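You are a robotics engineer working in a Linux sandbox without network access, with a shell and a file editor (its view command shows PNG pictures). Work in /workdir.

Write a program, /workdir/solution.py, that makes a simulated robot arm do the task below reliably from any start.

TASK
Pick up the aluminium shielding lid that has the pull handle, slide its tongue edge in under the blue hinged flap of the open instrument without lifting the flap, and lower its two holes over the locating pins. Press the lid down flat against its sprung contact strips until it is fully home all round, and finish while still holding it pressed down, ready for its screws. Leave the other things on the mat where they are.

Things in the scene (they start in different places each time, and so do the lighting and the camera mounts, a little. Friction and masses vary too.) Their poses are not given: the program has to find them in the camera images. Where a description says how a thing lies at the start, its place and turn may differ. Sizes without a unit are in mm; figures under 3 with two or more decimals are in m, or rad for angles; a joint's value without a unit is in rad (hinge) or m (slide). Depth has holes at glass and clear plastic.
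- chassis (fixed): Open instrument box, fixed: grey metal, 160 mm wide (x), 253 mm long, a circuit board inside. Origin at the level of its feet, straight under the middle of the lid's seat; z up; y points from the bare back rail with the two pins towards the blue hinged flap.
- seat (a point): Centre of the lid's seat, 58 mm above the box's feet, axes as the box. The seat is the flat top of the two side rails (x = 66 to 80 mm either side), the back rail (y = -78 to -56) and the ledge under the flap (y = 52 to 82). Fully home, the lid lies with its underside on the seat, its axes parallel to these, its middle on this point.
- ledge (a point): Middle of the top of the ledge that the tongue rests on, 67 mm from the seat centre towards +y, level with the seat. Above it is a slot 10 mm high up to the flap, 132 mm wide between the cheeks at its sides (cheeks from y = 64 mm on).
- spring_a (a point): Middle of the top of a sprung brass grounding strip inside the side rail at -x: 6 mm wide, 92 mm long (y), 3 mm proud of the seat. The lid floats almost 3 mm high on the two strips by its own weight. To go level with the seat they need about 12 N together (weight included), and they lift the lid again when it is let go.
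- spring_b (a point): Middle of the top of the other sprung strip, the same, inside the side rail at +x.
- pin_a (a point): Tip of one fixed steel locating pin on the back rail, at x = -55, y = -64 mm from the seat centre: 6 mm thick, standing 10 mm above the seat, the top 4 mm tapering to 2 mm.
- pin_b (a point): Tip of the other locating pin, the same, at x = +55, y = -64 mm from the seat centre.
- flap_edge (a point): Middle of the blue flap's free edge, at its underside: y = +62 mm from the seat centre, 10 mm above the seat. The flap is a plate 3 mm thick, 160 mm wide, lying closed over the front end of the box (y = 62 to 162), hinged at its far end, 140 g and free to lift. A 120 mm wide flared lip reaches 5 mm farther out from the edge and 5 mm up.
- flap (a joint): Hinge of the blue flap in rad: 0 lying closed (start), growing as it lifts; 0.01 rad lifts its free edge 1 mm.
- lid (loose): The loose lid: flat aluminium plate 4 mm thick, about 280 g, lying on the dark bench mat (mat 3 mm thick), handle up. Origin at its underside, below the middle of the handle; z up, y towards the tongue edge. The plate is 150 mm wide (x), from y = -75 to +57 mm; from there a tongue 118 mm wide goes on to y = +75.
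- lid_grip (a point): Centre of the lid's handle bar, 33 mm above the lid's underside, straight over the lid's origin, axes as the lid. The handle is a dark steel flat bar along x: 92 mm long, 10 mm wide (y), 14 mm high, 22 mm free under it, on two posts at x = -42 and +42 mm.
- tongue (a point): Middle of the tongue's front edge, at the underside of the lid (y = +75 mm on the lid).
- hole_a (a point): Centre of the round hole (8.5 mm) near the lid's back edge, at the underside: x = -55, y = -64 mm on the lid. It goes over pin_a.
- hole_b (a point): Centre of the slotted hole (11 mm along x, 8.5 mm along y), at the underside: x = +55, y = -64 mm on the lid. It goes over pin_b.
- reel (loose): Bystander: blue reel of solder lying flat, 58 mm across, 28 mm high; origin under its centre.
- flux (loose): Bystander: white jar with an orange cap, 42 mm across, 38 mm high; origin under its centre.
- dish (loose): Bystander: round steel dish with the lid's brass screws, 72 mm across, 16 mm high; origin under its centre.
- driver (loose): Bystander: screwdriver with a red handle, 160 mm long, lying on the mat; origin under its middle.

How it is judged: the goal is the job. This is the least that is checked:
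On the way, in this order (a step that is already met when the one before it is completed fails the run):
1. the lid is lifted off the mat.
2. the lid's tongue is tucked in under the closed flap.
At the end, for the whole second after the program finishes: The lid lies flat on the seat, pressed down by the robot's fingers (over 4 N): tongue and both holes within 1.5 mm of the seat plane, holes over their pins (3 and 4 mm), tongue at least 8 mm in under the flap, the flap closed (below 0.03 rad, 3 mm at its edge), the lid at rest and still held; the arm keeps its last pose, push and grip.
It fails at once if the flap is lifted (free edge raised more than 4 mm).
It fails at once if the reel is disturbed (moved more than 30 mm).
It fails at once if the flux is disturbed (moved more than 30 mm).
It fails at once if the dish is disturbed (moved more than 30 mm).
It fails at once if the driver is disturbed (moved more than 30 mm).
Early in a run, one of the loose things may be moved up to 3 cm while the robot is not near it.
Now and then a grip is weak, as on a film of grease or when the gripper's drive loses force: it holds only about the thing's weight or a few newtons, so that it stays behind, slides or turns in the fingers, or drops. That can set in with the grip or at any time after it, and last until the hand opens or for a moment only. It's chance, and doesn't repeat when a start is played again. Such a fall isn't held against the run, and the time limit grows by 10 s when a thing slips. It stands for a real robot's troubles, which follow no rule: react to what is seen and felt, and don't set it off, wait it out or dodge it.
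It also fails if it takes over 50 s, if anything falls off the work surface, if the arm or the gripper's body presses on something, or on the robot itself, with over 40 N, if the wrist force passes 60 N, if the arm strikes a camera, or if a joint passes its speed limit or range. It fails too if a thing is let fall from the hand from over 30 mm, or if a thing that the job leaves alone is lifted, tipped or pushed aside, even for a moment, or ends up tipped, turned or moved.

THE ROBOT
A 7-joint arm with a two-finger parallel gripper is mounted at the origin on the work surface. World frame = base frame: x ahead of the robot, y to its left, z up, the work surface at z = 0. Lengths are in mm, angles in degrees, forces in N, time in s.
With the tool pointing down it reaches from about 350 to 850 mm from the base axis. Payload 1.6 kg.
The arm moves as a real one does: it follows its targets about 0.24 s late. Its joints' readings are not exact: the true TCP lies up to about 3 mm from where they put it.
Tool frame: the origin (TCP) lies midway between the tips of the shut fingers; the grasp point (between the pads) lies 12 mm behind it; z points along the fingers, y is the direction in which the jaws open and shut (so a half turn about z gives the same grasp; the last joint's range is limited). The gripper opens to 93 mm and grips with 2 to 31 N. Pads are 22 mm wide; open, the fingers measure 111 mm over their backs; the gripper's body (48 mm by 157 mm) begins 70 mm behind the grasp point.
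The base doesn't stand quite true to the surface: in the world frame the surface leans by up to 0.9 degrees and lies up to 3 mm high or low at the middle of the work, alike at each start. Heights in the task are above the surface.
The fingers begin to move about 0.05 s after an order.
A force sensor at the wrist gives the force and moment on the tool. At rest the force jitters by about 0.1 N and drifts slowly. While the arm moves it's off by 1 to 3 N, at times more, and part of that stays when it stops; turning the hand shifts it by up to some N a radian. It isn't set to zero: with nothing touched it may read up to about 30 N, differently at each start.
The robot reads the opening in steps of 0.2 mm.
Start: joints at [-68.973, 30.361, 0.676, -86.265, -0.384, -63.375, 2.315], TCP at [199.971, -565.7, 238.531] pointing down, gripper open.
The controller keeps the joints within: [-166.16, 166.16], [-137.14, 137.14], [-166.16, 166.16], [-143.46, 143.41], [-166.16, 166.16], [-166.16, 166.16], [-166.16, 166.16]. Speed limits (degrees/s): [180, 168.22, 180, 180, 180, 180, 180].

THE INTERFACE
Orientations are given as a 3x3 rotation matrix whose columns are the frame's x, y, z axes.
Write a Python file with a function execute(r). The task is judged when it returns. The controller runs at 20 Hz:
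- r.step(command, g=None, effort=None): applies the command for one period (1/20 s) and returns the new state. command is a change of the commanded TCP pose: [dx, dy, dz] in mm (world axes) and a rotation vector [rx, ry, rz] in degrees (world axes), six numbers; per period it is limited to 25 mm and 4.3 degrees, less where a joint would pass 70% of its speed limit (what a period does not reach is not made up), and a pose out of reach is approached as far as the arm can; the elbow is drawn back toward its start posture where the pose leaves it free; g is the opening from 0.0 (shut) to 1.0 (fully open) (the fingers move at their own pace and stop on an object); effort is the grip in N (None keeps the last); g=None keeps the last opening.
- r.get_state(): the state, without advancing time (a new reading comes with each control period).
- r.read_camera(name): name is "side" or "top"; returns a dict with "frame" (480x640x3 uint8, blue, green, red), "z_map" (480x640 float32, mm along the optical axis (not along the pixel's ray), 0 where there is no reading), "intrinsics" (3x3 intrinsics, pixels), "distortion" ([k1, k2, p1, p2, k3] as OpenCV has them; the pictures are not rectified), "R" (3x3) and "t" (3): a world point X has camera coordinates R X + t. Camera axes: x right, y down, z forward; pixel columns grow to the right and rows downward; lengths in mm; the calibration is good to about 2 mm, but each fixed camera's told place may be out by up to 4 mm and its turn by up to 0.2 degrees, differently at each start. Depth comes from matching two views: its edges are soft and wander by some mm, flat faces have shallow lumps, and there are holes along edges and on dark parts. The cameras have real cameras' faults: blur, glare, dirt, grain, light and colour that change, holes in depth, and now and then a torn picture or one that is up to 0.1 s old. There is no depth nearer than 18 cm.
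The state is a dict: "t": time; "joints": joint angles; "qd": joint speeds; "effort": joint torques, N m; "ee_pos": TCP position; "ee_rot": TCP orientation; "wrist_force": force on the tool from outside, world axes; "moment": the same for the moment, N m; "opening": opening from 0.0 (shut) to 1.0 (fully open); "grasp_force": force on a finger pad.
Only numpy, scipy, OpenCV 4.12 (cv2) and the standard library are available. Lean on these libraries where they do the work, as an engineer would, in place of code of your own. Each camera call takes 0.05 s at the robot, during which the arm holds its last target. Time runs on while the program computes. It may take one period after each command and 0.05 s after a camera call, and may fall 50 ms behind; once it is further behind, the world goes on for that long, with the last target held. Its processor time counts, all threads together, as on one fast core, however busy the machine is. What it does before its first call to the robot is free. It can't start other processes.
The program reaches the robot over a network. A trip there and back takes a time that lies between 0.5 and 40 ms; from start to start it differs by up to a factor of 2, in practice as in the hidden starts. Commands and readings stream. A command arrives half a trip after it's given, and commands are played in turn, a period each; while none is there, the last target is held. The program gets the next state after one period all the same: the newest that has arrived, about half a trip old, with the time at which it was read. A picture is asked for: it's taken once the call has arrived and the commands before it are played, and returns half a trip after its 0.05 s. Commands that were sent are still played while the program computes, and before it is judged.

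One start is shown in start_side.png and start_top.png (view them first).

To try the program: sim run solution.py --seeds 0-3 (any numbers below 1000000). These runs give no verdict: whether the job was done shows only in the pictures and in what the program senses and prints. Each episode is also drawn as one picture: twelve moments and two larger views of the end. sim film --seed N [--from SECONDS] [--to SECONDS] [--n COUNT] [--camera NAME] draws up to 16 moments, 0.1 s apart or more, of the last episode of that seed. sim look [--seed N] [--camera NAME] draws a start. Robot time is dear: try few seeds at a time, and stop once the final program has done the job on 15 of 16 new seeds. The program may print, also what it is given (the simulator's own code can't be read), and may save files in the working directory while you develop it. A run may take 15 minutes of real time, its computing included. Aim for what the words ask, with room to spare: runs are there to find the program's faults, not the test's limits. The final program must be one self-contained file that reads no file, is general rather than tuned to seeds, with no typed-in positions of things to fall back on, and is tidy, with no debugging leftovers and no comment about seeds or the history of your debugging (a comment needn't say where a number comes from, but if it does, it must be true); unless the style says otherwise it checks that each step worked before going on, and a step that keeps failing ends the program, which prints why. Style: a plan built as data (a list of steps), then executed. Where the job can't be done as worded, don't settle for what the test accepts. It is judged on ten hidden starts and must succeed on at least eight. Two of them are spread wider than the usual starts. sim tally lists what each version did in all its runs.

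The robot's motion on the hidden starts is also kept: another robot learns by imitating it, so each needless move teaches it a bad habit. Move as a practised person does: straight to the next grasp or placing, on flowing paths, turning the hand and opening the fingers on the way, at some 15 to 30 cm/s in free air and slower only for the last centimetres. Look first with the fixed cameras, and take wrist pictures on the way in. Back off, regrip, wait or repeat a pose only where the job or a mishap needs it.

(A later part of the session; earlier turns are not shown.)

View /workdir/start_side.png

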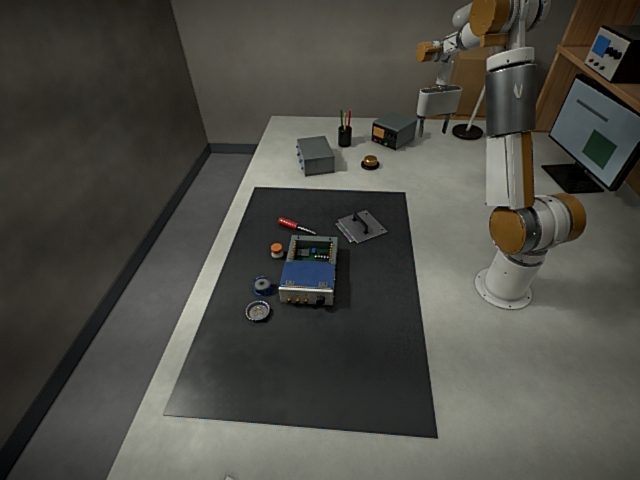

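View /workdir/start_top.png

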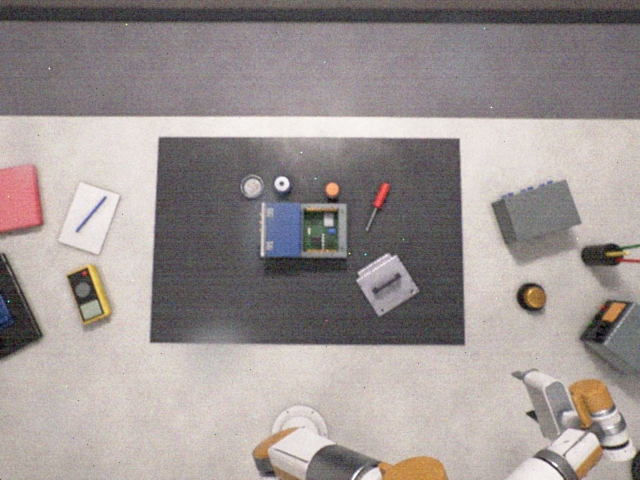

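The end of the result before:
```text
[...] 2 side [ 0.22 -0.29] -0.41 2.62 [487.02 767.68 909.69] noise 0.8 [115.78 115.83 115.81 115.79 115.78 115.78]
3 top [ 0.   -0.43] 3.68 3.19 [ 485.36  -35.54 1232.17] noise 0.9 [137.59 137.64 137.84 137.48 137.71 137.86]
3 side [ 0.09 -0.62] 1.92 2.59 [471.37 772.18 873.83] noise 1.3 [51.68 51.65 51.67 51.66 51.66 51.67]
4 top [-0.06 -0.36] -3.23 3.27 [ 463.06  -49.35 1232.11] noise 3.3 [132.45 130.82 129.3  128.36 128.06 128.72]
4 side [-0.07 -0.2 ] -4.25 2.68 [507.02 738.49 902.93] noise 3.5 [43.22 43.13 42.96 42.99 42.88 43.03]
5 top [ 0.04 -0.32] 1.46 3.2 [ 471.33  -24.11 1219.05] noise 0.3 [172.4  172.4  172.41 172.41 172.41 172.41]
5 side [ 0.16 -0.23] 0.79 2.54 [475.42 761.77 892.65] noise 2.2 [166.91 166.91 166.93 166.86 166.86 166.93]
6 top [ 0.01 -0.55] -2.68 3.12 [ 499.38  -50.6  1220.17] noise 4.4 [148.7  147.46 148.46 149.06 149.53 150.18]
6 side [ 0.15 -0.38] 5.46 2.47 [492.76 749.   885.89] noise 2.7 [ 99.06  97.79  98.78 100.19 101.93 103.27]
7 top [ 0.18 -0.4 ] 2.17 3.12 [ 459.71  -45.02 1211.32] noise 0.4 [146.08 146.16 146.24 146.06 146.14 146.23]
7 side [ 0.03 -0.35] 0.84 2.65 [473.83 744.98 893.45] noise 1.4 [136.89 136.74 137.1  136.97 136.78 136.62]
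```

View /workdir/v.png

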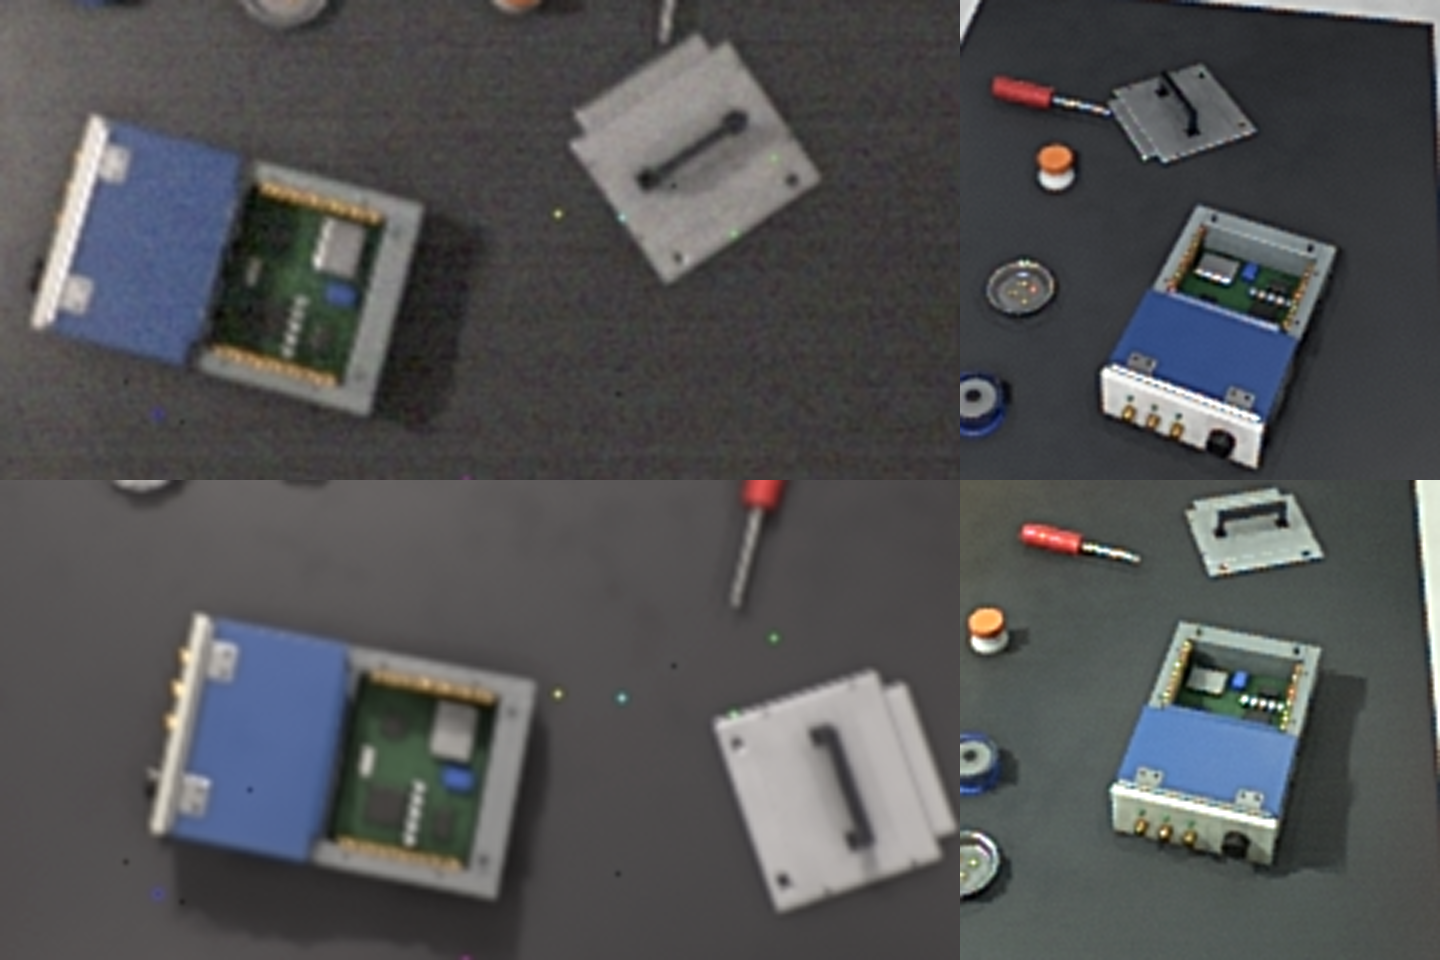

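```bash
cd /workdir; cat > vis.py <<'E'
import cv2
import numpy as np
from scipy.spatial.transform import Rotation

cv2.setNumThreads(1)

SEAT_HEIGHT = 58.0
BAR_HEIGHT = 33.0


# ---------------------------------------------------------------- geometry

def pose(xyz=(0, 0, 0), rotvec=(0, 0, 0)):
    """4x4 pose from a position (mm) and a rotation vector (degrees)."""
    T = np.eye(4)
    T[:3, :3] = cv2.Rodrigues(np.radians(np.array(rotvec, float)))[0]
    T[:3, 3] = xyz
    return T


def apply(T, points):
    return np.asarray(points, float) @ T[:3, :3].T + T[:3, 3]


def rotvec_of(R):
    return Rotation.from_matrix(R[:3, :3]).as_rotvec(degrees=True)


def yaw_of(T):
    return np.degrees(np.arctan2(T[1, 0], T[0, 0]))


def wrap(angle):
    return (angle + 180.0) % 360.0 - 180.0


inv = np.linalg.inv


# ---------------------------------------------------------------- vision

def outline(segments, piece=14.0):
    """Cut edges into short pieces: rows of (middle, half length vector, unit vector into the face).

    The face lies to the left of each segment, seen from above."""
    rows = []
    for a, b in segments:
        a, b = np.array(a, float), np.array(b, float)
        n = max(1, round(np.linalg.norm(b - a) / piece))
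        step = (b - a) / n
        inward = np.cross([0, 0, 1], step / np.linalg.norm(step))
        rows += [(a + (i + 0.5) * step, step / 2, inward) for i in range(n)]
    return np.array(rows)


LID_EDGES = outline([
    ((-71, -75, 4), (71, -75, 4)), ((75, -71, 4), (75, 53, 4)), ((72, 57, 4), (63, 57, 4)),
    ((59, 61, 4), (59, 72, 4)), ((55, 75, 4), (-55, 75, 4)), ((-59, 72, 4), (-59, 61, 4)),
    ((-63, 57, 4), (-72, 57, 4)), ((-75, 53, 4), (-75, -71, 4))])
BOX_EDGES = outline([
    ((-76, -78, 0), (76, -78, 0)), ((80, -74, 0), (80, 44, 0)), ((-80, 44, 0), (-80, -74, 0)),
    ((56, -56, 0), (-56, -56, 0)),
    ((80, 68, 13), (80, 156, 13)), ((-80, 156, 13), (-80, 68, 13))])


class View:
    """One picture, with its camera placed in the bench frame (z = 0 on top of the mat)."""

    def __init__(self, shot, placement):
        self.K, self.dist = shot["intrinsics"], shot["distortion"]
        self.image = shot["frame"].astype(np.float32)
        self.depth = shot["z_map"]
        self.T = np.eye(4)
        self.T[:3, :3], self.T[:3, 3] = shot["R"], shot["t"]
        self.T = self.T @ placement

    @property
    def eye(self):
        return inv(self.T)[:3, 3]

    def project(self, points):
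        local = apply(self.T, points).reshape(-1, 3)
        pixels = cv2.projectPoints(local, np.zeros(3), np.zeros(3), self.K, self.dist)[0]
        return pixels.reshape(np.shape(points)[:-1] + (2,))

    def colours(self, pixels):
        return cv2.remap(self.image, pixels.astype(np.float32), None, cv2.INTER_CUBIC)

    def cloud(self, stride):
        """Points of the depth map and their colours."""
        v, u = np.nonzero(self.depth[::stride, ::stride])
        v, u = v * stride, u * stride
        rays = cv2.undistortPoints(np.c_[u, v].astype(np.float32)[:, None], self.K, self.dist)[:, 0]
        local = np.c_[rays, np.ones(len(rays))] * self.depth[v, u, None]
        return apply(inv(self.T), local), self.image[v, u]
E
cat > v3.py <<'E'
from vis import *
import pickle,time
# coarse box by minAreaRect, then mean ortho views
outs={'top':[],'side':[]}
for s in range(8):
    d=pickle.load(open(f'data/s{s}.pkl','rb'))
    row=[]
    for cam in ('top','side'):
        v=View(d[cam][0],np.eye(4)); v.image=np.mean([c['frame'] for c in d[cam]],0).astype(np.float32)
        P,C=v.cloud(1)
        m=(P[:,0]>300)&(P[:,0]<800)&(abs(P[:,1])<400)
        z0=np.median(P[m,2])
        Q=P[m&(P[:,2]>z0+48)&(P[:,2]<z0+90)&(P[:,1]>-150)]
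        (cx,cy),(w,h),a=cv2.minAreaRect(Q[:,:2].astype(np.float32))
        if w>h:a-=90
        a=(a+90)%180-90
        T=pose((cx,cy,z0+58),(0,0,a))@pose((0,-48.5,0))
        print(s,cam,T[:3,3].round(1),round(a,1),round(w),round(h))
        X,Y=np.meshgrid(np.arange(-110,110,.6),np.arange(200,-110,-.6))
        im=v.colours(v.project(apply(T,np.stack([X,Y,0*X],-1))))
        outs[cam].append(np.clip(im*130/im.mean()*.8,0,255))
cv2.imwrite('v.png',np.vstack([np.hstack(outs['top'][:5]),np.hstack(outs['side'][:5])]))
E
python3 v3.py
```

View /workdir/v.png

```text
0 top [538.8 -12.7  58.3] -17.3 260 163
0 side [533.9 -17.4  56.2] -17.6 278 168
1 top [537.6  72.3  53.6] 15.7 163 268
1 side [535.7  60.6  58.9] 16.1 165 277
2 top [502.8  58.5  59.2] -14.4 263 161
2 side [508.3  60.5  57.7] -14.2 277 167
3 top [537.6 114.9  62.7] 1.5 163 263
3 side [539.1 116.3  59.8] 1.5 162 277
4 top [496.  163.8  55.8] -15.3 262 163
4 side [500.6 162.6  54.4] -14.8 274 168
5 top [618.3  55.6  60.2] -8.6 258 169
5 side [617.7  57.3  58.9] -8.3 272 167
6 top [507.3  50.   56.3] -3.8 262 163
6 side [508.7  51.8  63.3] -4.5 271 162
7 top [494.3  -9.4  61. ] -8.9 260 164
7 side [496.2  -8.4  58.6] -10.5 278 168
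[ WARN:0@25.590] global loadsave.cpp:1063 imwrite_ Unsupported depth image for selected encoder is fallbacked to CV_8U.
```

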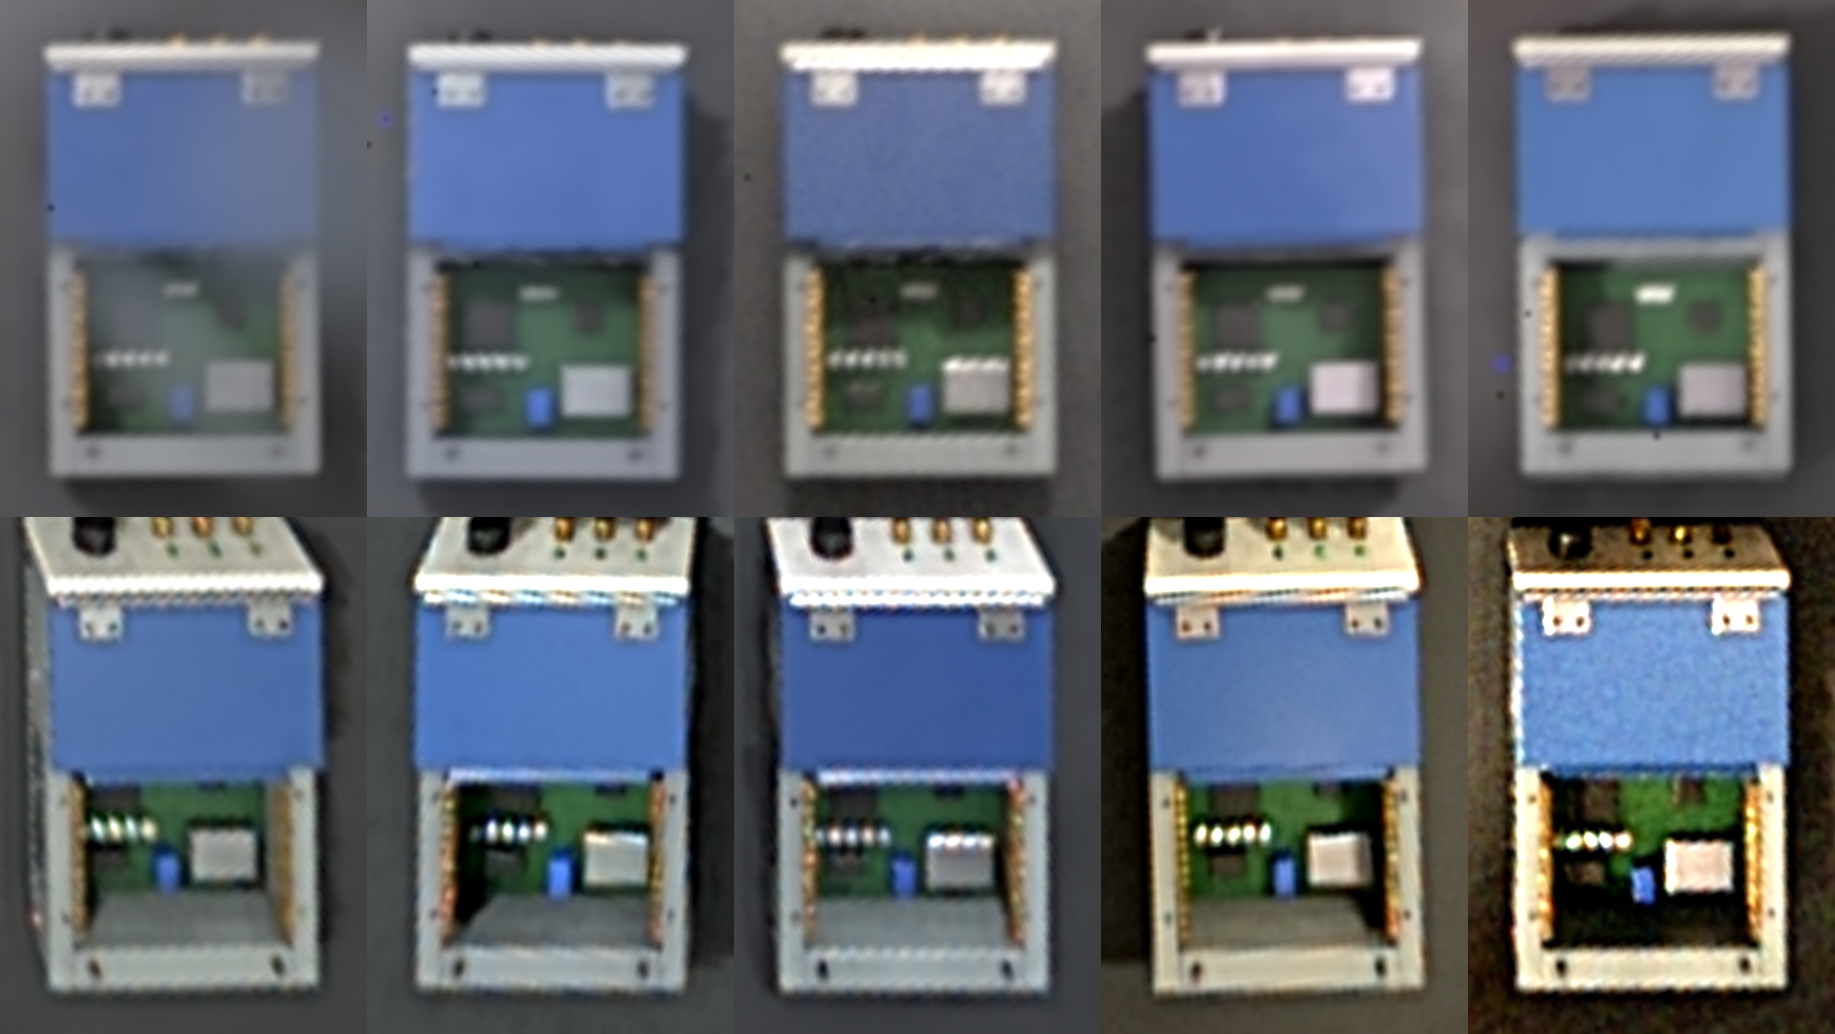

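```bash
cd /workdir; python3 - <<'E'
s=open('vis.py').read()
s=s[:s.index('def outline')]+'''GREY, BLUENESS = (0.25, 0.5, 0.25), (1.0, 0.0, -1.0)


def outline(segments, tint=GREY, piece=14.0):
    """Cut edges into short pieces: rows of (middle, half length, direction into the face, tint).

    Seen from above, the face lies to the left of each segment and has more of the tint."""
    rows = []
    for a, b in np.array(segments, float):
        n = max(1, round(np.linalg.norm(b - a) / piece))
        step = (b - a) / n
        inward = np.cross([0, 0, 1], step / np.linalg.norm(step))
        rows += [(a + (i + 0.5) * step, step / 2, inward, tint) for i in range(n)]
    return np.array(rows)


LID_EDGES = outline([
    ((-71, -75, 4), (71, -75, 4)), ((75, -71, 4), (75, 53, 4)), ((72, 57, 4), (63, 57, 4)),
    ((59, 61, 4), (59, 72, 4)), ((55, 75, 4), (-55, 75, 4)), ((-59, 72, 4), (-59, 61, 4)),
    ((-63, 57, 4), (-72, 57, 4)), ((-75, 53, 4), (-75, -71, 4))])
BOX_EDGES = np.concatenate([
    outline([((-76, -78, 0), (76, -78, 0)), ((80, -74, 0), (80, 44, 0)),
             ((-80, 44, 0), (-80, -74, 0)), ((56, -56, 0), (-56, -56, 0))]),
    outline([((80, 68, 13), (80, 156, 13)), ((-80, 156, 13), (-80, 68, 13))], BLUENESS)])


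'''+s[s.index('class View'):]
s=s.replace('''        pixels = cv2.projectPoints(local, np.zeros(3), np.zeros(3), self.K, self.dist)[0]
''','''        pixels = cv2.projectPoints(local, np.zeros(3), np.zeros(3), self.K, self.dist)[0]
''')
s+='''

def fit_plane(points, tolerance):
    """Pose of the plane that most of the points lie on, with its origin on the z axis."""
    A = np.c_[points[:, :2], np.ones(len(points))]
    misfit = points[:, 2] - np.median(points[:, 2])
    for limit in (3 * tolerance, 1.5 * tolerance, tolerance, tolerance):
        near = abs(misfit) < limit
        k = np.linalg.lstsq(A[near], points[near, 2], rcond=None)[0]
        misfit = points[:, 2] - A @ k
    return pose((0, 0, k[2]), np.degrees(np.arctan([k[1], -k[0], 0])))


def find_edges(view, T, edges, reach):
    """Look for each piece of edge within reach pixels of where the pose T puts it.

    Returns the pixels found, the directions into the face, and the steepness of each edge."""
    middle, half, inward, tint = edges.transpose(1, 0, 2)
    centre, ahead, inside = view.project(apply(T, np.stack([middle, middle + half, middle + inward])))
    along = ahead - centre
    normal = along[:, ::-1] * (1, -1) / np.linalg.norm(along, axis=1, keepdims=True)
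    normal *= np.sign(np.sum(normal * (inside - centre), axis=1, keepdims=True))
    pitch = 0.25
    across = np.arange(-reach - 0.75, reach + 0.76, pitch)
    grid = (centre[:, None, None] + np.linspace(-0.85, 0.85, 7)[:, None, None] * along[:, None, None]
            + across[:, None] * normal[:, None, None])
    colours = view.colours(grid.reshape(len(edges), -1, 2)).reshape(grid.shape[:3] + (3,))
    profile = np.einsum("nakc,nc->nk", colours, tint) / grid.shape[1]
    slope = profile[:, 4:] - profile[:, :-4]
    peak = 1 + np.argmax(slope[:, 1:-1], axis=1)
    before, top, after = (slope[np.arange(len(edges)), peak + k] for k in (-1, 0, 1))
    is_peak = (top >= before) & (top >= after) & (top > 0)
    shift = across[peak + 2] + pitch * 0.5 * (after - before) / np.maximum(2 * top - before - after, 1e-6)
    return centre + np.where(is_peak, shift, 0)[:, None] * normal, normal, np.where(is_peak, top, 0.0)


def fit_edges(views, prior, sigma, edges, reaches=(4, 2.5, 1.5)):
    """Refine a pose on the edges in the views; sigma is its uncertainty in its own axes (mm, degrees).

    Returns the pose, its covariance and the share of the edges that was found in place."""
    x = np.zeros(6 + len(views))
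    stiffness = np.diag(1 / np.r_[sigma, [0.15] * len(views)] ** 2)
    nudges = np.array([pose(d[:3], d[3:]) for d in np.vstack([np.zeros(6), 0.1 * np.eye(6)])])
    for reach in reaches:
        T = prior @ pose(x[:3], x[3:6])
        rows, gaps, strengths = [], [], []
        for i, view in enumerate(views):
            found, normal, steepness = find_edges(view, T, edges, reach)
            moved = view.project(np.array([apply(T @ n, edges[:, 0]) for n in nudges]))
            J = np.zeros((len(edges), len(x)))
            J[:, :6] = np.einsum("knd,nd->nk", moved[1:] - moved[0], normal) / 0.1
            J[:, 6 + i] = 1.0    # blur makes bright faces look a little larger
            rows.append(J)
            gaps.append(np.sum((found - moved[0]) * normal, axis=1) + J[:, :6] @ x[:6])
            strengths.append(np.clip(steepness / max(0.5 * np.percentile(steepness, 75), 2.0), 0, 1) ** 2)
        J, gap, strength = np.vstack(rows), np.concatenate(gaps), np.concatenate(strengths)
        for scale in reach * np.array([1.0, 0.5, 0.3, 0.2, 0.2]):
            weight = strength / (1 + ((gap - J @ x) / scale) ** 2) / 0.3 ** 2
            information = J.T @ (J * weight[:, None]) + stiffness
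            x = np.linalg.solve(information, J.T @ (weight * gap))
    global DBG; DBG=(gap - J @ x,strength,x)
    share = np.mean((abs(gap - J @ x) < 0.6) & (strength > 0.3))
    return prior @ pose(x[:3], x[3:6]), inv(information)[:6, :6], share
'''
open('vis.py','w').write(s)
E
cat > v4.py <<'E'
import vis
from vis import *
import pickle,time
np.set_printoptions(precision=2,suppress=True,linewidth=200)
grp=np.repeat(np.arange(6),[11,8,8,8,6,6]); print(len(BOX_EDGES))
for s in range(8):
    d=pickle.load(open(f'data/s{s}.pkl','rb'))
    for cam in ('top','side'):
        v=View(d[cam][0],np.eye(4))
        P,C=v.cloud(3)
        m=(P[:,0]>300)&(P[:,0]<800)&(abs(P[:,1])<400)
        B=fit_plane(P[m],5)
        v=View(d[cam][0],B); P,C=v.cloud(2)
        m=(P[:,0]>300)&(P[:,0]<800)&(abs(P[:,1])<400)
        Q=P[m&(P[:,2]>48)&(P[:,2]<90)&(P[:,1]>-150)]
        (cx,cy),(w,h),a=cv2.minAreaRect(Q[:,:2].astype(np.float32))
        if w>h:a-=90
        a=(a+90)%180-90
        T0=pose((cx,cy,58),(0,0,a))@pose((0,-48.5,0))
        t=time.process_time()
        T,Cv,sh=fit_edges([v],T0,[8,8,.01,.01,.01,3],BOX_EDGES,(4,3,2,1.5))
        t=time.process_time()-t
        r,st,x=vis.DBG
        L=apply(inv(T),P); fl=(abs(L[:,0])<60)&(L[:,1]>80)&(L[:,1]<140)
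        print(s,cam.ljust(4),T[:3,3],round(yaw_of(T),2),round(sh,2),'spread',x[6].round(2),np.array([np.median(r[grp==g]) for g in range(6)]),r.std().round(2),'flap z',np.median(L[fl,2]).round(1),round(t,3))
E
python3 v4.py
```

```text
47
0 top  [537.34 -18.99  58.  ] -16.88 0.87 spread -0.18 [-0.02 -0.08 -0.11  0.02  0.36  0.13] 0.17 flap z 13.8 0.017
0 side [531.63 -19.97  58.  ] -16.76 1.0 spread -0.18 [-0.04  0.02 -0.01 -0.07 -0.02  0.02] 0.09 flap z 13.6 0.016
1 top  [535.4   63.33  58.  ] 15.26 1.0 spread -0.25 [ 0.06 -0.08 -0.11  0.12 -0.18 -0.14] 0.13 flap z 12.6 0.018
1 side [537.62  57.22  58.  ] 15.46 1.0 spread -0.16 [-0.09  0.08  0.06 -0.09 -0.03 -0.04] 0.13 flap z 11.7 0.021
2 top  [502.89  52.12  58.  ] -13.99 1.0 spread -0.28 [-0.03 -0.05 -0.07 -0.05 -0.05 -0.04] 0.13 flap z 13.6 0.016
2 side [504.67  56.27  58.  ] -14.01 1.0 spread -0.18 [-0.1   0.06  0.05 -0.2   0.1   0.12] 0.12 flap z 13.4 0.017
3 top  [540.14 109.42  58.  ] 2.95 1.0 spread -0.26 [-0.1   0.02  0.01 -0.11  0.02  0.05] 0.13 flap z 12.3 0.026
3 side [540.   111.12  58.  ] 2.89 1.0 spread -0.16 [-0.    0.05  0.07 -0.03 -0.2  -0.19] 0.16 flap z 13.0 0.025
4 top  [497.24 159.39  58.  ] -14.71 1.0 spread -0.32 [-0.01  0.    0.    0.01 -0.14 -0.13] 0.09 flap z 13.3 0.023
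4 side [498.8 158.2  58. ] -14.58 0.74 spread -0.19 [-0.01 -0.05 -0.11 -0.01 -0.04  0.56] 0.25 flap z 12.4 0.023
5 top  [615.29  51.63  58.  ] -7.51 1.0 spread -0.2 [-0.01 -0.    0.07 -0.   -0.05 -0.11] 0.1 flap z 12.9 0.017
5 side [616.43  51.96  58.  ] -7.46 0.98 spread -0.14 [-0.07  0.04  0.03 -0.09  0.01  0.03] 0.1 flap z 13.4 0.016
6 top  [505.61  41.9   58.  ] -4.33 1.0 spread -0.3 [ 0.05 -0.15 -0.19  0.04 -0.12  0.02] 0.18 flap z 13.1 0.016
6 side [507.55  49.13  58.  ] -4.49 0.74 spread -0.11 [-0.1   0.12  0.09 -0.15 -0.04  0.14] 0.16 flap z 12.0 0.016
7 top  [493.7  -14.04  58.  ] -9.1 1.0 spread -0.22 [ 0.01 -0.06 -0.06  0.01  0.06 -0.03] 0.08 flap z 12.3 0.011
7 side [496.58 -12.27  58.  ] -9.34 1.0 spread -0.18 [-0.05  0.02 -0.02 -0.06 -0.07 -0.06] 0.08 flap z 13.0 0.021
```

```bash
cd /workdir; python3 - <<'E'
s=open('vis.py').read()
a=s.index('    def cloud(');b=s.index('def fit_plane')
s=s[:a]+'''    def cloud(self):
        """The point that each pixel sees; NaN where there is no depth."""
        rows, columns = self.depth.shape
        grid = np.dstack(np.meshgrid(np.arange(3.5, columns, 8), np.arange(3.5, rows, 8)))
        rays = cv2.undistortPoints(grid.reshape(-1, 1, 2), self.K, self.dist).reshape(grid.shape)
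        rays = np.dstack([rays, np.ones(grid.shape[:2])]) @ self.T[:3, :3]
        rays = cv2.resize(rays.astype(np.float32), (columns, rows))
        return rays * np.where(self.depth > 0, self.depth, np.nan)[..., None] + self.eye.astype(np.float32)


'''+s[b:]
s=s.replace("stiffness = np.diag(1 / np.r_[sigma, [0.15] * len(views)] ** 2)","stiffness = np.diag(1 / np.r_[sigma, [0.08] * len(views)] ** 2)")
s=s.replace("J[:, 6 + i] = 1.0    # blur makes bright faces look a little larger","J[:, 6 + i] = 1.0    # the halo differs a little from picture to picture")
s=s.replace("axis=1) + J[:, :6] @ x[:6])","axis=1) + HALO + J[:, :6] @ x[:6])")
s=s.replace("GREY, BLUENESS =","HALO = 0.2    # pixels by which blur makes a bright face look larger\nGREY, BLUENESS =")
s+='''

def within_reach(cloud):
    radius = np.hypot(cloud[..., 0], cloud[..., 1])
    return (radius > 250) & (radius < 950)


def blobs(mask, smallest, largest):
    """Pixel indices of each connected patch of the mask with a fitting area."""
    count, labels, stats, _ = cv2.connectedComponentsWithStats(mask.astype(np.uint8))
    for i in range(1, count):
        left, top, width, height, area = stats[i]
        if smallest <= area <= largest:
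            v, u = np.nonzero(labels[top:top + height, left:left + width] == i)
            yield v + top, u + left


def spot_box(view, cloud):
    """Rough pose of the seat: a raised patch of the box's size, blue at one end."""
    best, best_blue = None, 0.15
    height = cloud[..., 2]
    for patch in blobs((height > 42) & (height < 95) & within_reach(cloud), 800, 9000):
        points, (blue, _, red) = cloud[patch], view.image[patch].T
        centre, (a, b), angle = cv2.minAreaRect(points[:, :2])
        is_blue = blue > 1.25 * red + 5
        if abs(min(a, b) - 163) < 25 and abs(max(a, b) - 263) < 35 and is_blue.mean() > best_blue:
            T = pose((*centre, SEAT_HEIGHT), (0, 0, angle if a < b else angle + 90))
            if apply(inv(T), points[is_blue])[:, 1].mean() < 0:
                T = T @ pose(rotvec=(0, 0, 180))
            best, best_blue = T @ pose((0, -53, 0)), is_blue.mean()
    return best


def mat_plane(view, cloud, centre):
    """Plane of the dark mat around a point."""
    points, grey = cloud[::3, ::3].reshape(-1, 3), view.image[::3, ::3, 1].ravel()
    low = (abs(points[:, 2]) < 20) & (np.linalg.norm(points[:, :2] - centre[:2], axis=1) < 480)
    points, grey = points[low], grey[low]
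    return fit_plane(points[grey <= np.percentile(grey, 60)], 5.0)


def survey(shots):
    """Find the bench and the box, and move each camera so that all agree on both.

    Returns the bench frame in the world, each camera's placement of it, and the seat's pose on the bench."""
    views = {name: View(shot, np.eye(4)) for name, shot in shots.items()}
    clouds = {name: view.cloud() for name, view in views.items()}
    rough = spot_box(views["top"], clouds["top"])
    if rough is None:
        rough = spot_box(views["side"], clouds["side"])
    if rough is None:
        return None
    planes, seats = {}, {}
    for name, view in views.items():
        planes[name] = mat_plane(view, clouds[name], rough[:3, 3])
        view.T = view.T @ planes[name]
        seats[name], _, share = fit_edges([view], rough, (8, 8, 0.01, 0.01, 0.01, 3), BOX_EDGES, (4.5, 3, 2, 1.5))
        if share < 0.55:
            return None
    seat = mean_pose(list(seats.values()))
    placements = {name: planes[name] @ pose(seats[name][:3, 3] - seat[:3, 3]) for name in views}
    return mean_pose(list(planes.values())), placements, seat


def mean_pose(poses):
    poses = np.array(poses)
    return pose(poses[:, :3, 3].mean(axis=0), Rotation.from_matrix(poses[:, :3, :3]).mean().as_rotvec(degrees=True))


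ON_MAT = (8, 8, 0.01, 0.01, 0.01, 5)
ANYHOW = (8, 8, 3, 3, 3, 5)


def handle_guesses(view, seat):
    """Lid poses (either way round) under each ridge in the depth map that has the handle's size."""
    cloud = view.cloud()
    height = cv2.blur(np.clip(np.nan_to_num(cloud[..., 2]), -10, 200), (3, 3))
    ridge = cv2.morphologyEx(height, cv2.MORPH_TOPHAT, np.ones((11, 11), np.uint8))
    mask = (ridge > 15) & (height < 150) & within_reach(cloud)
    x, y, z = apply(inv(seat), cloud[mask]).T
    mask[mask] = (abs(x) > 90) | (abs(y - 52) > 142) | (z > 22)
    for patch in blobs(mask, 35, 400):
        bar = cloud[patch]
        bar = bar[ridge[patch] > 0.6 * ridge[patch].max()]
        centre = bar.mean(axis=0)
        _, spread, axes = np.linalg.svd(bar - centre, full_matrices=False)
        spread = spread * np.sqrt(12 / len(bar))
        if len(bar) < 20 or not 60 < spread[0] < 125 or spread[1] > 35:
            continue
        v, u = (int(index.mean()) for index in patch)
        around = cloud[max(v - 35, 0):v + 35, max(u - 35, 0):u + 35].reshape(-1, 3) - centre
        around = around[(np.linalg.norm(around, axis=1) < 70)
                        & (np.linalg.norm(np.cross(around, axes[0]), axis=1) > 22)]
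        if len(around) < 150:
            continue
        plate = pose(centre) @ fit_plane(around, 6.0)
        plate[:3, 3] = centre - plate[:3, 2] * (plate[:3, 2] @ (centre - plate[:3, 3]) + 4)
        flat = plate[2, 3] < 6 and plate[2, 2] > np.cos(np.radians(4.5))
        if flat:
            plate = pose((centre[0], centre[1], 0))
        along = axes[0] @ plate[:3, :3]
        for turn in (0, 180):
            yield plate @ pose(rotvec=(0, 0, turn + np.degrees(np.arctan2(along[1], along[0])))), flat


def notch_contrast(view, T):
    """How much brighter the lid's back corners are than the notches beside its tongue, from -1 to 1."""
    spots = np.array([[(x, y, 4) for x in (-69, -66, 66, 69)] for y in (-66, 67)])
    back, notches = view.colours(view.project(apply(T, spots))).mean(axis=(1, 2))
    return (back - notches) / (back + notches + 1)


def find_lid(views, seat):
    """Pose of the lid wherever it lies handle up, or None."""
    best, best_score = None, 0.7
    for view in views:
        for guess, flat in handle_guesses(view, seat):
            T, _, share = fit_edges([view] if flat else views, guess, ON_MAT if flat else ANYHOW, LID_EDGES)
            score = share + notch_contrast(view, T)
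            print('   cand',T[:3,3],round(yaw_of(T),2),flat,round(share,2),round(score,2))
            if score > best_score:
                best, best_score = T, score
        if best is not None:
            break
    return best
'''
open('vis.py','w').write(s)
E
cat > v5.py <<'E'
import vis
from vis import *
import pickle,time
np.set_printoptions(precision=2,suppress=True,linewidth=200)
for s in range(8):
    d=pickle.load(open(f'data/s{s}.pkl','rb'))
    shots={c:d[c][0] for c in('top','side')}
    t=time.process_time()
    B,pl,seat=survey(shots); t1=time.process_time()
    print(s,'bench',rotvec_of(B),apply(B,[550,0,0]),seat[:3,3],yaw_of(seat).round(2),round(t1-t,3))
    for c in shots:
        t=time.process_time();L=find_lid([View(shots[c],pl[c])],seat); print('  ',c,round(time.process_time()-t,3))
E
OMP_NUM_THREADS=1 python3 v5.py
```

```text
Traceback (most recent call last):
  File "/workdir/v5.py", line 9, in <module>
    B,pl,seat=survey(shots); t1=time.process_time()
              ~~~~~~^^^^^^^
  File "/workdir/vis.py", line 210, in survey
    rough = spot_box(views["top"], clouds["top"])
  File "/workdir/vis.py", line 186, in spot_box
    centre, (a, b), angle = cv2.minAreaRect(points[:, :2])
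                            ~~~~~~~~~~~~~~~^^^^^^^^^^^^^^^
cv2.error: OpenCV(4.12.0) /io/opencv/modules/imgproc/src/convhull.cpp:143: error: (-215:Assertion failed) total >= 0 && (depth == CV_32F || depth == CV_32S) in function 'convexHull'
```

```bash
cd /workdir; sed -i 's/cv2.minAreaRect(points\[:, :2\])/cv2.minAreaRect(points[:, :2].astype(np.float32))/; s/self.depth = shot\["z_map"\]/self.depth = shot["z_map"].astype(np.float32)/' vis.py;  OMP_NUM_THREADS=1 python3 v5.py
```

```text
0 bench [-0.22  0.06  0.  ] [550.    -0.    -1.36] [534.49 -19.5   58.  ] -16.81 0.091
   cand [ 802.05 -227.25   -0.  ] 174.17 True 0.1 0.1
   cand [ 807.23 -226.22   -0.  ] -0.96 True 0.1 0.09
   top 0.052
   cand [ 297.79 -871.97    8.16] 11.54 False 0.28 -0.14
   cand [ 296.85 -878.47   11.51] -158.58 False 0.42 0.95
   cand [ 807.77 -227.2     0.  ] 170.44 True 0.18 0.18
   cand [ 804.7  -218.11   -0.  ] -8.73 True 0.18 0.17
   side 0.063
1 bench [-0.21  0.1   0.  ] [550.    -0.    -2.36] [536.5   60.27  58.  ] 15.34 0.091
   cand [ 783.21 -226.29   -0.  ] 174.9 True 0.08 0.08
   cand [ 788.48 -226.35    0.  ] -5.32 True 0.05 0.04
   cand [ 550.39 -287.78    0.  ] 150.02 True 1.0 1.45
   cand [ 550.37 -287.78    0.  ] -29.95 True 0.8 0.35
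   top 0.055
   cand [-486.63 -682.72    0.  ] 76.17 True 0.22 0.69
   cand [-483.57 -665.84    0.  ] -102.2 True 0.18 1.15
   cand [ 549.09 -287.12   -0.  ] 149.92 True 1.0 1.62
   cand [ 548.94 -287.2    -0.  ] -30.02 True 0.85 0.21
   cand [ 790.97 -220.14   -0.  ] -170.71 True 0.28 0.34
   cand [ 786.73 -224.8    -0.  ] 16.39 True 0.42 0.35
   side 0.082
2 bench [-0.31 -0.17  0.  ] [550.     0.    -0.16] [503.74  54.17  58.  ] -13.99 0.049
   cand [ 810.28 -246.36    0.  ] 173.95 True 0.25 0.28
   cand [ 812.85 -245.4     0.  ] 2.52 True 0.62 0.6
   cand [ 612.46 -252.66    0.  ] 124.67 True 0.85 0.45
   cand [ 612.54 -252.69    0.  ] -55.44 True 1.0 1.4
   top 0.073
   cand [ 613.56 -251.43   -0.  ] 124.22 True 0.8 0.21
   cand [ 613.58 -251.35   -0.  ] -55.39 True 0.98 1.52
   cand [ 826.11 -242.72   -0.  ] 173.03 True 0.15 0.15
   cand [ 827.86 -240.19    0.  ] -6.51 True 0.22 0.24
   side 0.055
3 bench [-0.48 -0.02  0.  ] [550.     0.     2.62] [540.06 110.28  58.  ] 2.93 0.344
   cand [ 815.98 -279.53   -0.  ] 174.31 True 0.1 0.12
   cand [ 813.76 -279.     -0.  ] -2.04 True 0.15 0.13
   cand [ 506.33 -242.37   -0.  ] 141.9 True 0.8 0.35
   cand [ 506.35 -242.37    0.  ] -38.08 True 1.0 1.45
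   top 0.061
   cand [ 297.72 -900.3    53.69] 22.51 False 0.25 0.5
   cand [ 303.11 -899.98   52.85] -155.52 False 0.15 -0.13
   cand [ 827.6  -279.12    0.  ] 164.79 True 0.32 0.4
   cand [ 819.99 -281.62    0.  ] -11.53 True 0.3 0.24
   cand [ 506.25 -242.56   -0.  ] 141.6 True 0.8 0.06
   cand [ 506.09 -242.53   -0.  ] -38.35 True 0.98 1.67
   side 0.085
4 bench [-0.25  0.02  0.  ] [550.    -0.    -4.06] [498.05 158.72  58.  ] -14.64 0.075
   cand [ 806.65 -288.26    0.  ] 168.05 True 0.02 -0.02
   cand [ 807.7  -289.86    0.  ] -11.55 True 0.05 0.1
   cand [ 693.62 -613.05   80.44] -98.76 False 0.02 0.05
   cand [ 701.99 -614.67   80.99] 80.91 False 0.02 0.03
   cand [ 551.02 -217.96    0.  ] -160.68 True 0.78 0.28
   cand [ 551.08 -218.01    0.  ] 19.23 True 1.0 1.49
   top 0.09
   cand [ 684.58 -599.64   57.84] 39.29 False 0.4 0.62
   cand [ 690.95 -596.89   55.42] -142.36 False 0.45 0.38
   cand [ 802.3 -279.1   -0. ] 158.69 True 0.45 0.42
   cand [ 799.09 -286.17   -0.  ] -26.54 True 0.28 0.18
   cand [ 554.56 -216.52   -0.  ] 19.17 True 1.0 1.89
   cand [ 554.63 -216.48   -0.  ] -160.69 True 0.82 -0.06
   side 0.097
5 bench [-0.24 -0.07  0.  ] [550.     0.     0.81] [615.87  51.76  58.  ] -7.47 0.085
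   cand [ 764.3  -211.74    0.  ] 178.78 True 0.02 0.05
   cand [ 763.63 -212.76    0.  ] 1.77 True 0.05 0.02
   cand [ 440.12 -396.17    0.  ] -98.38 True 1.0 1.47
   cand [ 440.11 -396.19    0.  ] 81.61 True 0.8 0.32
   top 0.08
   cand [ 442.26 -397.82   -0.  ] 81.68 True 0.82 0.27
   cand [ 442.32 -397.76   -0.  ] -98.17 True 0.98 1.51
   cand [ 782.82 -203.86   -0.  ] 179.01 True 0.38 0.4
   cand [ 775.82 -204.46   -0.  ] 0.28 True 0.3 0.28
   side 0.083
6 bench [-0.44 -0.05  0.  ] [550.     0.     1.08] [506.54  45.42  58.  ] -4.4 0.056
   cand [ 802.05 -231.83   -0.  ] -166.0 True 0.52 0.56
   cand [ 797.26 -233.49   -0.  ] 13.01 True 0.45 0.41
   cand [ 702.49 -592.99   69.48] 98.68 False 0.42 0.43
   cand [ 709.04 -607.05   72.94] -80.9 False 0.35 0.34
   cand [ 521.02 -316.41    0.  ] 125.14 True 1.0 1.42
   cand [ 521.   -316.46    0.  ] -54.76 True 0.8 0.38
   top 0.066
   cand [ 791.2  -237.48   -0.  ] -168.56 True 0.3 0.49
   cand [ 791.08 -239.75    0.  ] 7.63 True 0.3 0.13
   side 0.037
7 bench [-0.33 -0.09  0.  ] [550.     0.     1.15] [495.12 -13.21  58.  ] -9.22 0.064
   cand [ 741.42 -279.11    0.  ] 170.7 True 0.05 0.12
   cand [ 741.5  -278.29   -0.  ] -14.33 True 0.02 -0.04
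   cand [ 492.11 -338.57   -0.  ] -160.52 True 0.95 1.41
   cand [ 492.08 -338.5    -0.  ] 19.51 True 0.82 0.36
   top 0.058
   cand [-479.89 -674.82    0.  ] 114.45 True 0.22 -0.16
   cand [-469.31 -681.57    0.  ] -75.85 True 0.3 0.11
   cand [ 492.65 -339.95   -0.  ] 19.4 True 0.8 0.21
   cand [ 492.72 -340.     -0.  ] -160.51 True 1.0 1.58
   side 0.06
```

```bash
cd /workdir; cat > v6.py <<'E'
from vis import *
import pickle
o=[]
for s,c in((0,'top'),(0,'side'),(6,'side'),(1,'top')):
    d=pickle.load(open(f'data/s{s}.pkl','rb'))
    shots={c:d[c][0] for c in('top','side')}
    B,pl,seat=survey(shots); view=View(shots[c],pl[c]); cloud=view.cloud()
    height = cv2.blur(np.clip(np.nan_to_num(cloud[..., 2]), -10, 200), (3, 3))
    ridge = cv2.morphologyEx(height, cv2.MORPH_TOPHAT, np.ones((11, 11), np.uint8))
    im=cv2.applyColorMap(np.clip(ridge*8,0,255).astype(np.uint8),cv2.COLORMAP_TURBO)
    o.append(cv2.resize(im[150:350,250:500],None,fx=2,fy=2,interpolation=0))
    for p in blobs((ridge>15)&(height<60)&within_reach(cloud),20,400):
        b=cloud[p][ridge[p]>.6*ridge[p].max()]
        if np.isnan(b).any():continue
        print(s,c,b.mean(0).round(),len(p[0]),len(b),ridge[p].max().round(),(np.linalg.svd(b-b.mean(0))[1]*np.sqrt(12/len(b))).round())
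cv2.imwrite('v.png',np.hstack(o))
E
python3 v6.py | awk '$0 ~ /\[ *[3-6][0-9][0-9]\. +-[1-4]/'
```

View /workdir/v.png

```text
0 top [ 522. -329.   30.] 47 39 30.0 [30. 18. 11.]
0 top [ 519. -382.   30.] 62 51 31.0 [43. 16. 11.]
6 side [ 538. -346.   33.] 30 19 33.0 [53. 14.  5.]
1 top [ 553. -291.   31.] 116 92 31.0 [95. 15. 10.]
```

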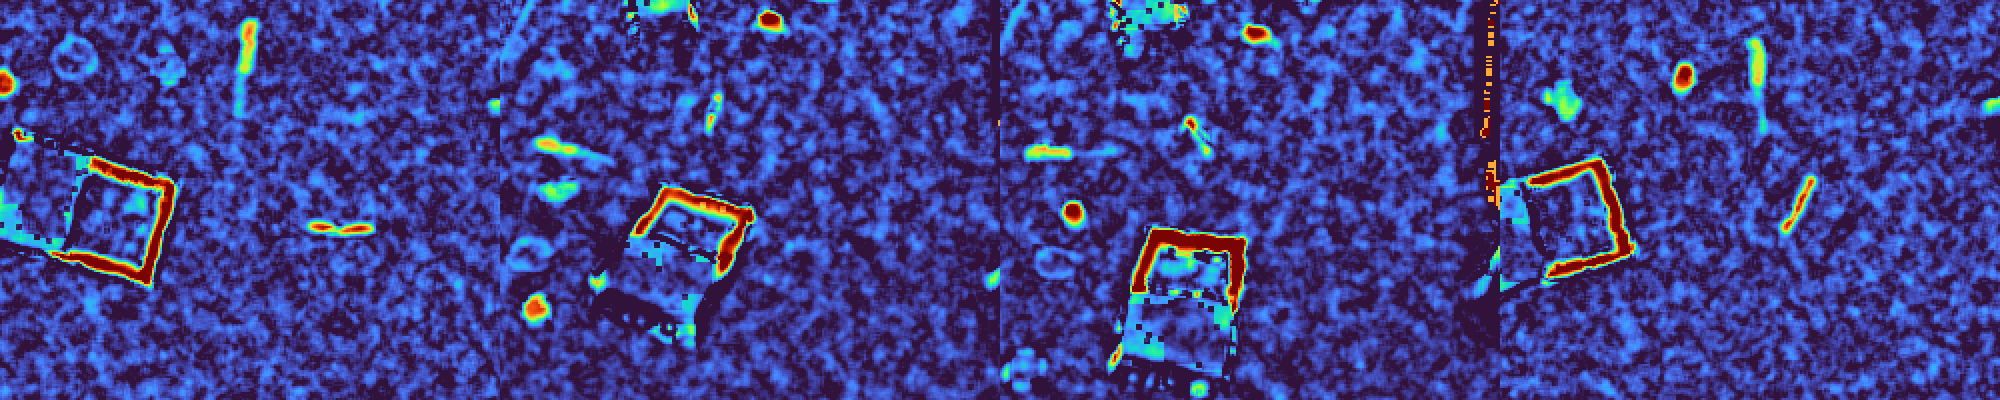

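```bash
cd /workdir; python3 - <<'E'
s=open('vis.py').read()
s=s[:s.index('def handle_guesses')]+'''def bright_squares(view, centre, span, count):
    """Poses on the mat where the picture looks most like a bright square of the lid's size."""
    cell, half = 5.0, 19
    offsets = np.arange(-span, span + 1, cell)
    ground = np.dstack([*np.meshgrid(offsets + centre[0], offsets + centre[1]), np.full((len(offsets),) * 2, 4.0)])
    pixels = cv2.resize(view.project(ground[::4, ::4]), None, fx=4, fy=4)
    plan = np.log(np.maximum(view.colours(pixels).mean(axis=2), 0) + 10)
    x, y = np.meshgrid(*[np.arange(-half, half + 1) * cell] * 2)
    turns, scores = np.arange(0, 90, 9), []
    for c, s in zip(np.cos(np.radians(turns)), np.sin(np.radians(turns))):
        square = np.clip((75 - np.maximum(abs(c * x + s * y), abs(c * y - s * x))) / cell, -0.5, 0.5)
        scores.append(cv2.matchTemplate(plan, square.astype(np.float32), cv2.TM_CCOEFF_NORMED))
    best = np.max(scores, axis=0)
    for _ in range(count):
        _, score, _, (u, v) = cv2.minMaxLoc(best)
        if score < 0.3:
            return
        middle = ground[0, 0, :2] + (np.array([u, v]) + half - 1.5) * cell
        yield pose((*middle, 0), (0, 0, turns[np.argmax([s[v, u] for s in scores])]))
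        cv2.circle(best, (u, v), 8, 0, -1)


def settle_on_depth(view, cloud, guess):
    """Slide a pose guessed on the mat along the line of sight onto the plane that the depth map shows."""
    spots = np.dstack([*np.meshgrid(*[np.linspace(-58, 58, 24)] * 2), np.full((24, 24), 4.0)])
    points = cv2.remap(cloud, view.project(apply(guess, spots)).astype(np.float32), None, cv2.INTER_NEAREST,
                       borderValue=(np.nan,) * 3).reshape(-1, 3)
    points = points[points[:, 2] < 150]
    if len(points) < 150:
        return guess, True
    plane = fit_plane(points, 6.0)
    seen = apply(inv(plane), apply(guess, [(0, 0, 4), (50, 0, 4)]))
    eye = apply(inv(plane), view.eye)
    middle, beside = eye + (seen - eye) * (eye[2] / (eye[2] - seen[:, 2:]))
    T = plane @ pose(middle - (0, 0, 4), (0, 0, np.degrees(np.arctan2(*(beside - middle)[1::-1]))))
    flat = T[2, 3] < 5 and T[2, 2] > np.cos(np.radians(5))
    return (guess if flat else T), flat


def notch_contrast(view, T):
    """How much brighter the lid's back corners are than the notches beside its tongue, from -1 to 1."""
    spots = np.array([[(x, y, 4) for x in (-69, -66, 66, 69)] for y in (-66, 67)])
    back, notches = view.colours(view.project(apply(T, spots))).mean(axis=(1, 2))
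    return (back - notches) / (back + notches + 1)


def find_lid(views, centre, span):
    """Pose of the lid, lying handle up within span of centre, or None."""
    for view in views:
        cloud = view.cloud()
        for guess in bright_squares(view, centre, span + 100, 4):
            guess, flat = settle_on_depth(view, cloud, guess)
            used, sigma = ([view], ON_MAT) if flat else (views, ANYHOW)
            T = fit_edges(used, guess, sigma, LID_EDGES, (4, 2.5))[0]
            T = max((T @ pose(rotvec=(0, 0, turn)) for turn in (0, 90, 180, 270)),
                    key=lambda turned: sum(notch_contrast(v, turned) for v in used))
            T, _, share = fit_edges(used, T, sigma, LID_EDGES, (2.5, 1.5))
            print('   cand',guess[:3,3],T[:3,3],round(yaw_of(T),2),flat,round(share,2),round(notch_contrast(view, T),2))
            if share > (0.7 if flat else 0.5) and notch_contrast(view, T) > 0.08:
                return T
    return None
'''
s=s.replace('''        rays = cv2.resize(rays.astype(np.float32), (columns, rows))
        return rays * np.where(self.depth > 0, self.depth, np.nan)[..., None] + self.eye.astype(np.float32)''','''        rays = cv2.resize(rays.astype(np.float32), (columns, rows))
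        return rays * np.where(self.depth > 0, self.depth, np.float32("nan"))[..., None] + np.float32(self.eye)''')
open('vis.py','w').write(s)
E
sed -i 's/pl\[c\])\],seat)/pl[c])],seat[:3,3],550)/' v5.py; OMP_NUM_THREADS=1 python3 v5.py
```

```text
0 bench [-0.22  0.06  0.  ] [550.    -0.    -1.36] [534.49 -19.5   58.  ] -16.81 0.083
   cand [ 521.99 -357.      0.  ] [ 521.62 -358.3     0.  ] 85.8 True 1.0 0.51
   top 0.07
   cand [ 521.99 -357.      0.  ] [ 522.27 -358.1    -0.  ] 85.93 True 0.98 0.61
   side 0.065
1 bench [-0.21  0.1   0.  ] [550.    -0.    -2.36] [536.5   60.27  58.  ] 15.34 0.067
   cand [ 549.   -287.23    0.  ] [ 550.38 -287.79    0.  ] 150.02 True 1.0 0.45
   top 0.065
   cand [534.   352.77   0.  ] [534.71 344.94   0.  ] -1.85 True 0.32 0.02
   cand [919.   552.77   0.  ] [916.52 549.58   0.  ] -0.09 True 0.38 0.09
   cand [ 549.   -287.23    0.  ] [ 549.06 -287.1    -0.  ] 149.92 True 1.0 0.62
   side 0.087
2 bench [-0.31 -0.17  0.  ] [550.     0.    -0.16] [503.74  54.17  58.  ] -13.99 0.077
   cand [ 611.24 -253.33    0.  ] [ 612.52 -252.69    0.  ] -55.43 True 1.0 0.4
   top 0.058
   cand [ 611.24 -248.33    0.  ] [ 613.57 -251.32   -0.  ] -55.41 True 0.98 0.54
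   side 0.056
3 bench [-0.48 -0.02  0.  ] [550.     0.     2.62] [540.06 110.28  58.  ] 2.93 0.065
   cand [ 507.56 -242.22    0.  ] [ 506.35 -242.38    0.  ] -38.09 True 1.0 0.45
   top 0.065
   cand [922.56 542.78   0.  ] [920.4  545.27  -0.  ] 89.95 True 0.4 0.11
   cand [822.56 532.78   0.  ] [825.43 532.99  -0.  ] 98.25 True 0.22 0.26
   cand [ 507.56 -242.22    0.  ] [ 506.09 -242.52   -0.  ] -38.33 True 0.98 0.7
   side 0.097
4 bench [-0.25  0.02  0.  ] [550.    -0.    -4.06] [498.05 158.72  58.  ] -14.64 0.062
   cand [ 550.55 -218.78    0.  ] [ 551.06 -218.03    0.  ] 19.26 True 1.0 0.49
   top 0.083
   cand [125.55 351.22   0.  ] [119.87 343.26  -0.  ] 21.58 True 0.4 0.01
   cand [538.01 277.87  66.99] [539.23 280.58  61.07] -12.99 False 0.4 0.81
   cand [920.55 526.22   0.  ] [917.53 524.86  -0.  ] 94.99 True 0.3 0.22
   cand [ 555.55 -218.78    0.  ] [ 554.56 -216.5    -0.  ] 19.16 True 1.0 0.89
   side 0.104
5 bench [-0.24 -0.07  0.  ] [550.     0.     0.81] [615.87  51.76  58.  ] -7.47 0.066
   cand [ 438.37 -395.74    0.  ] [ 440.13 -396.16    0.  ] -98.38 True 1.0 0.47
   top 0.065
   cand [ 443.37 -395.74    0.  ] [ 442.3  -397.76   -0.  ] -98.12 True 0.98 0.53
   side 0.062
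6 bench [-0.44 -0.05  0.  ] [550.     0.     1.08] [506.54  45.42  58.  ] -4.4 0.055
   cand [ 519.04 -317.08    0.  ] [ 521.02 -316.43    0.  ] 125.15 True 1.0 0.42
   top 0.059
   cand [ 519.04 -312.08    0.  ] [ 519.39 -314.05   -0.  ] 124.98 True 0.92 0.55
   side 0.058
7 bench [-0.33 -0.09  0.  ] [550.     0.     1.15] [495.12 -13.21  58.  ] -9.22 0.064
   cand [ 492.62 -335.71    0.  ] [ 492.09 -338.57   -0.  ] -160.55 True 0.95 0.46
   top 0.064
   cand [ 492.62 -340.71    0.  ] [ 492.72 -339.99   -0.  ] -160.53 True 1.0 0.58
   side 0.062
```

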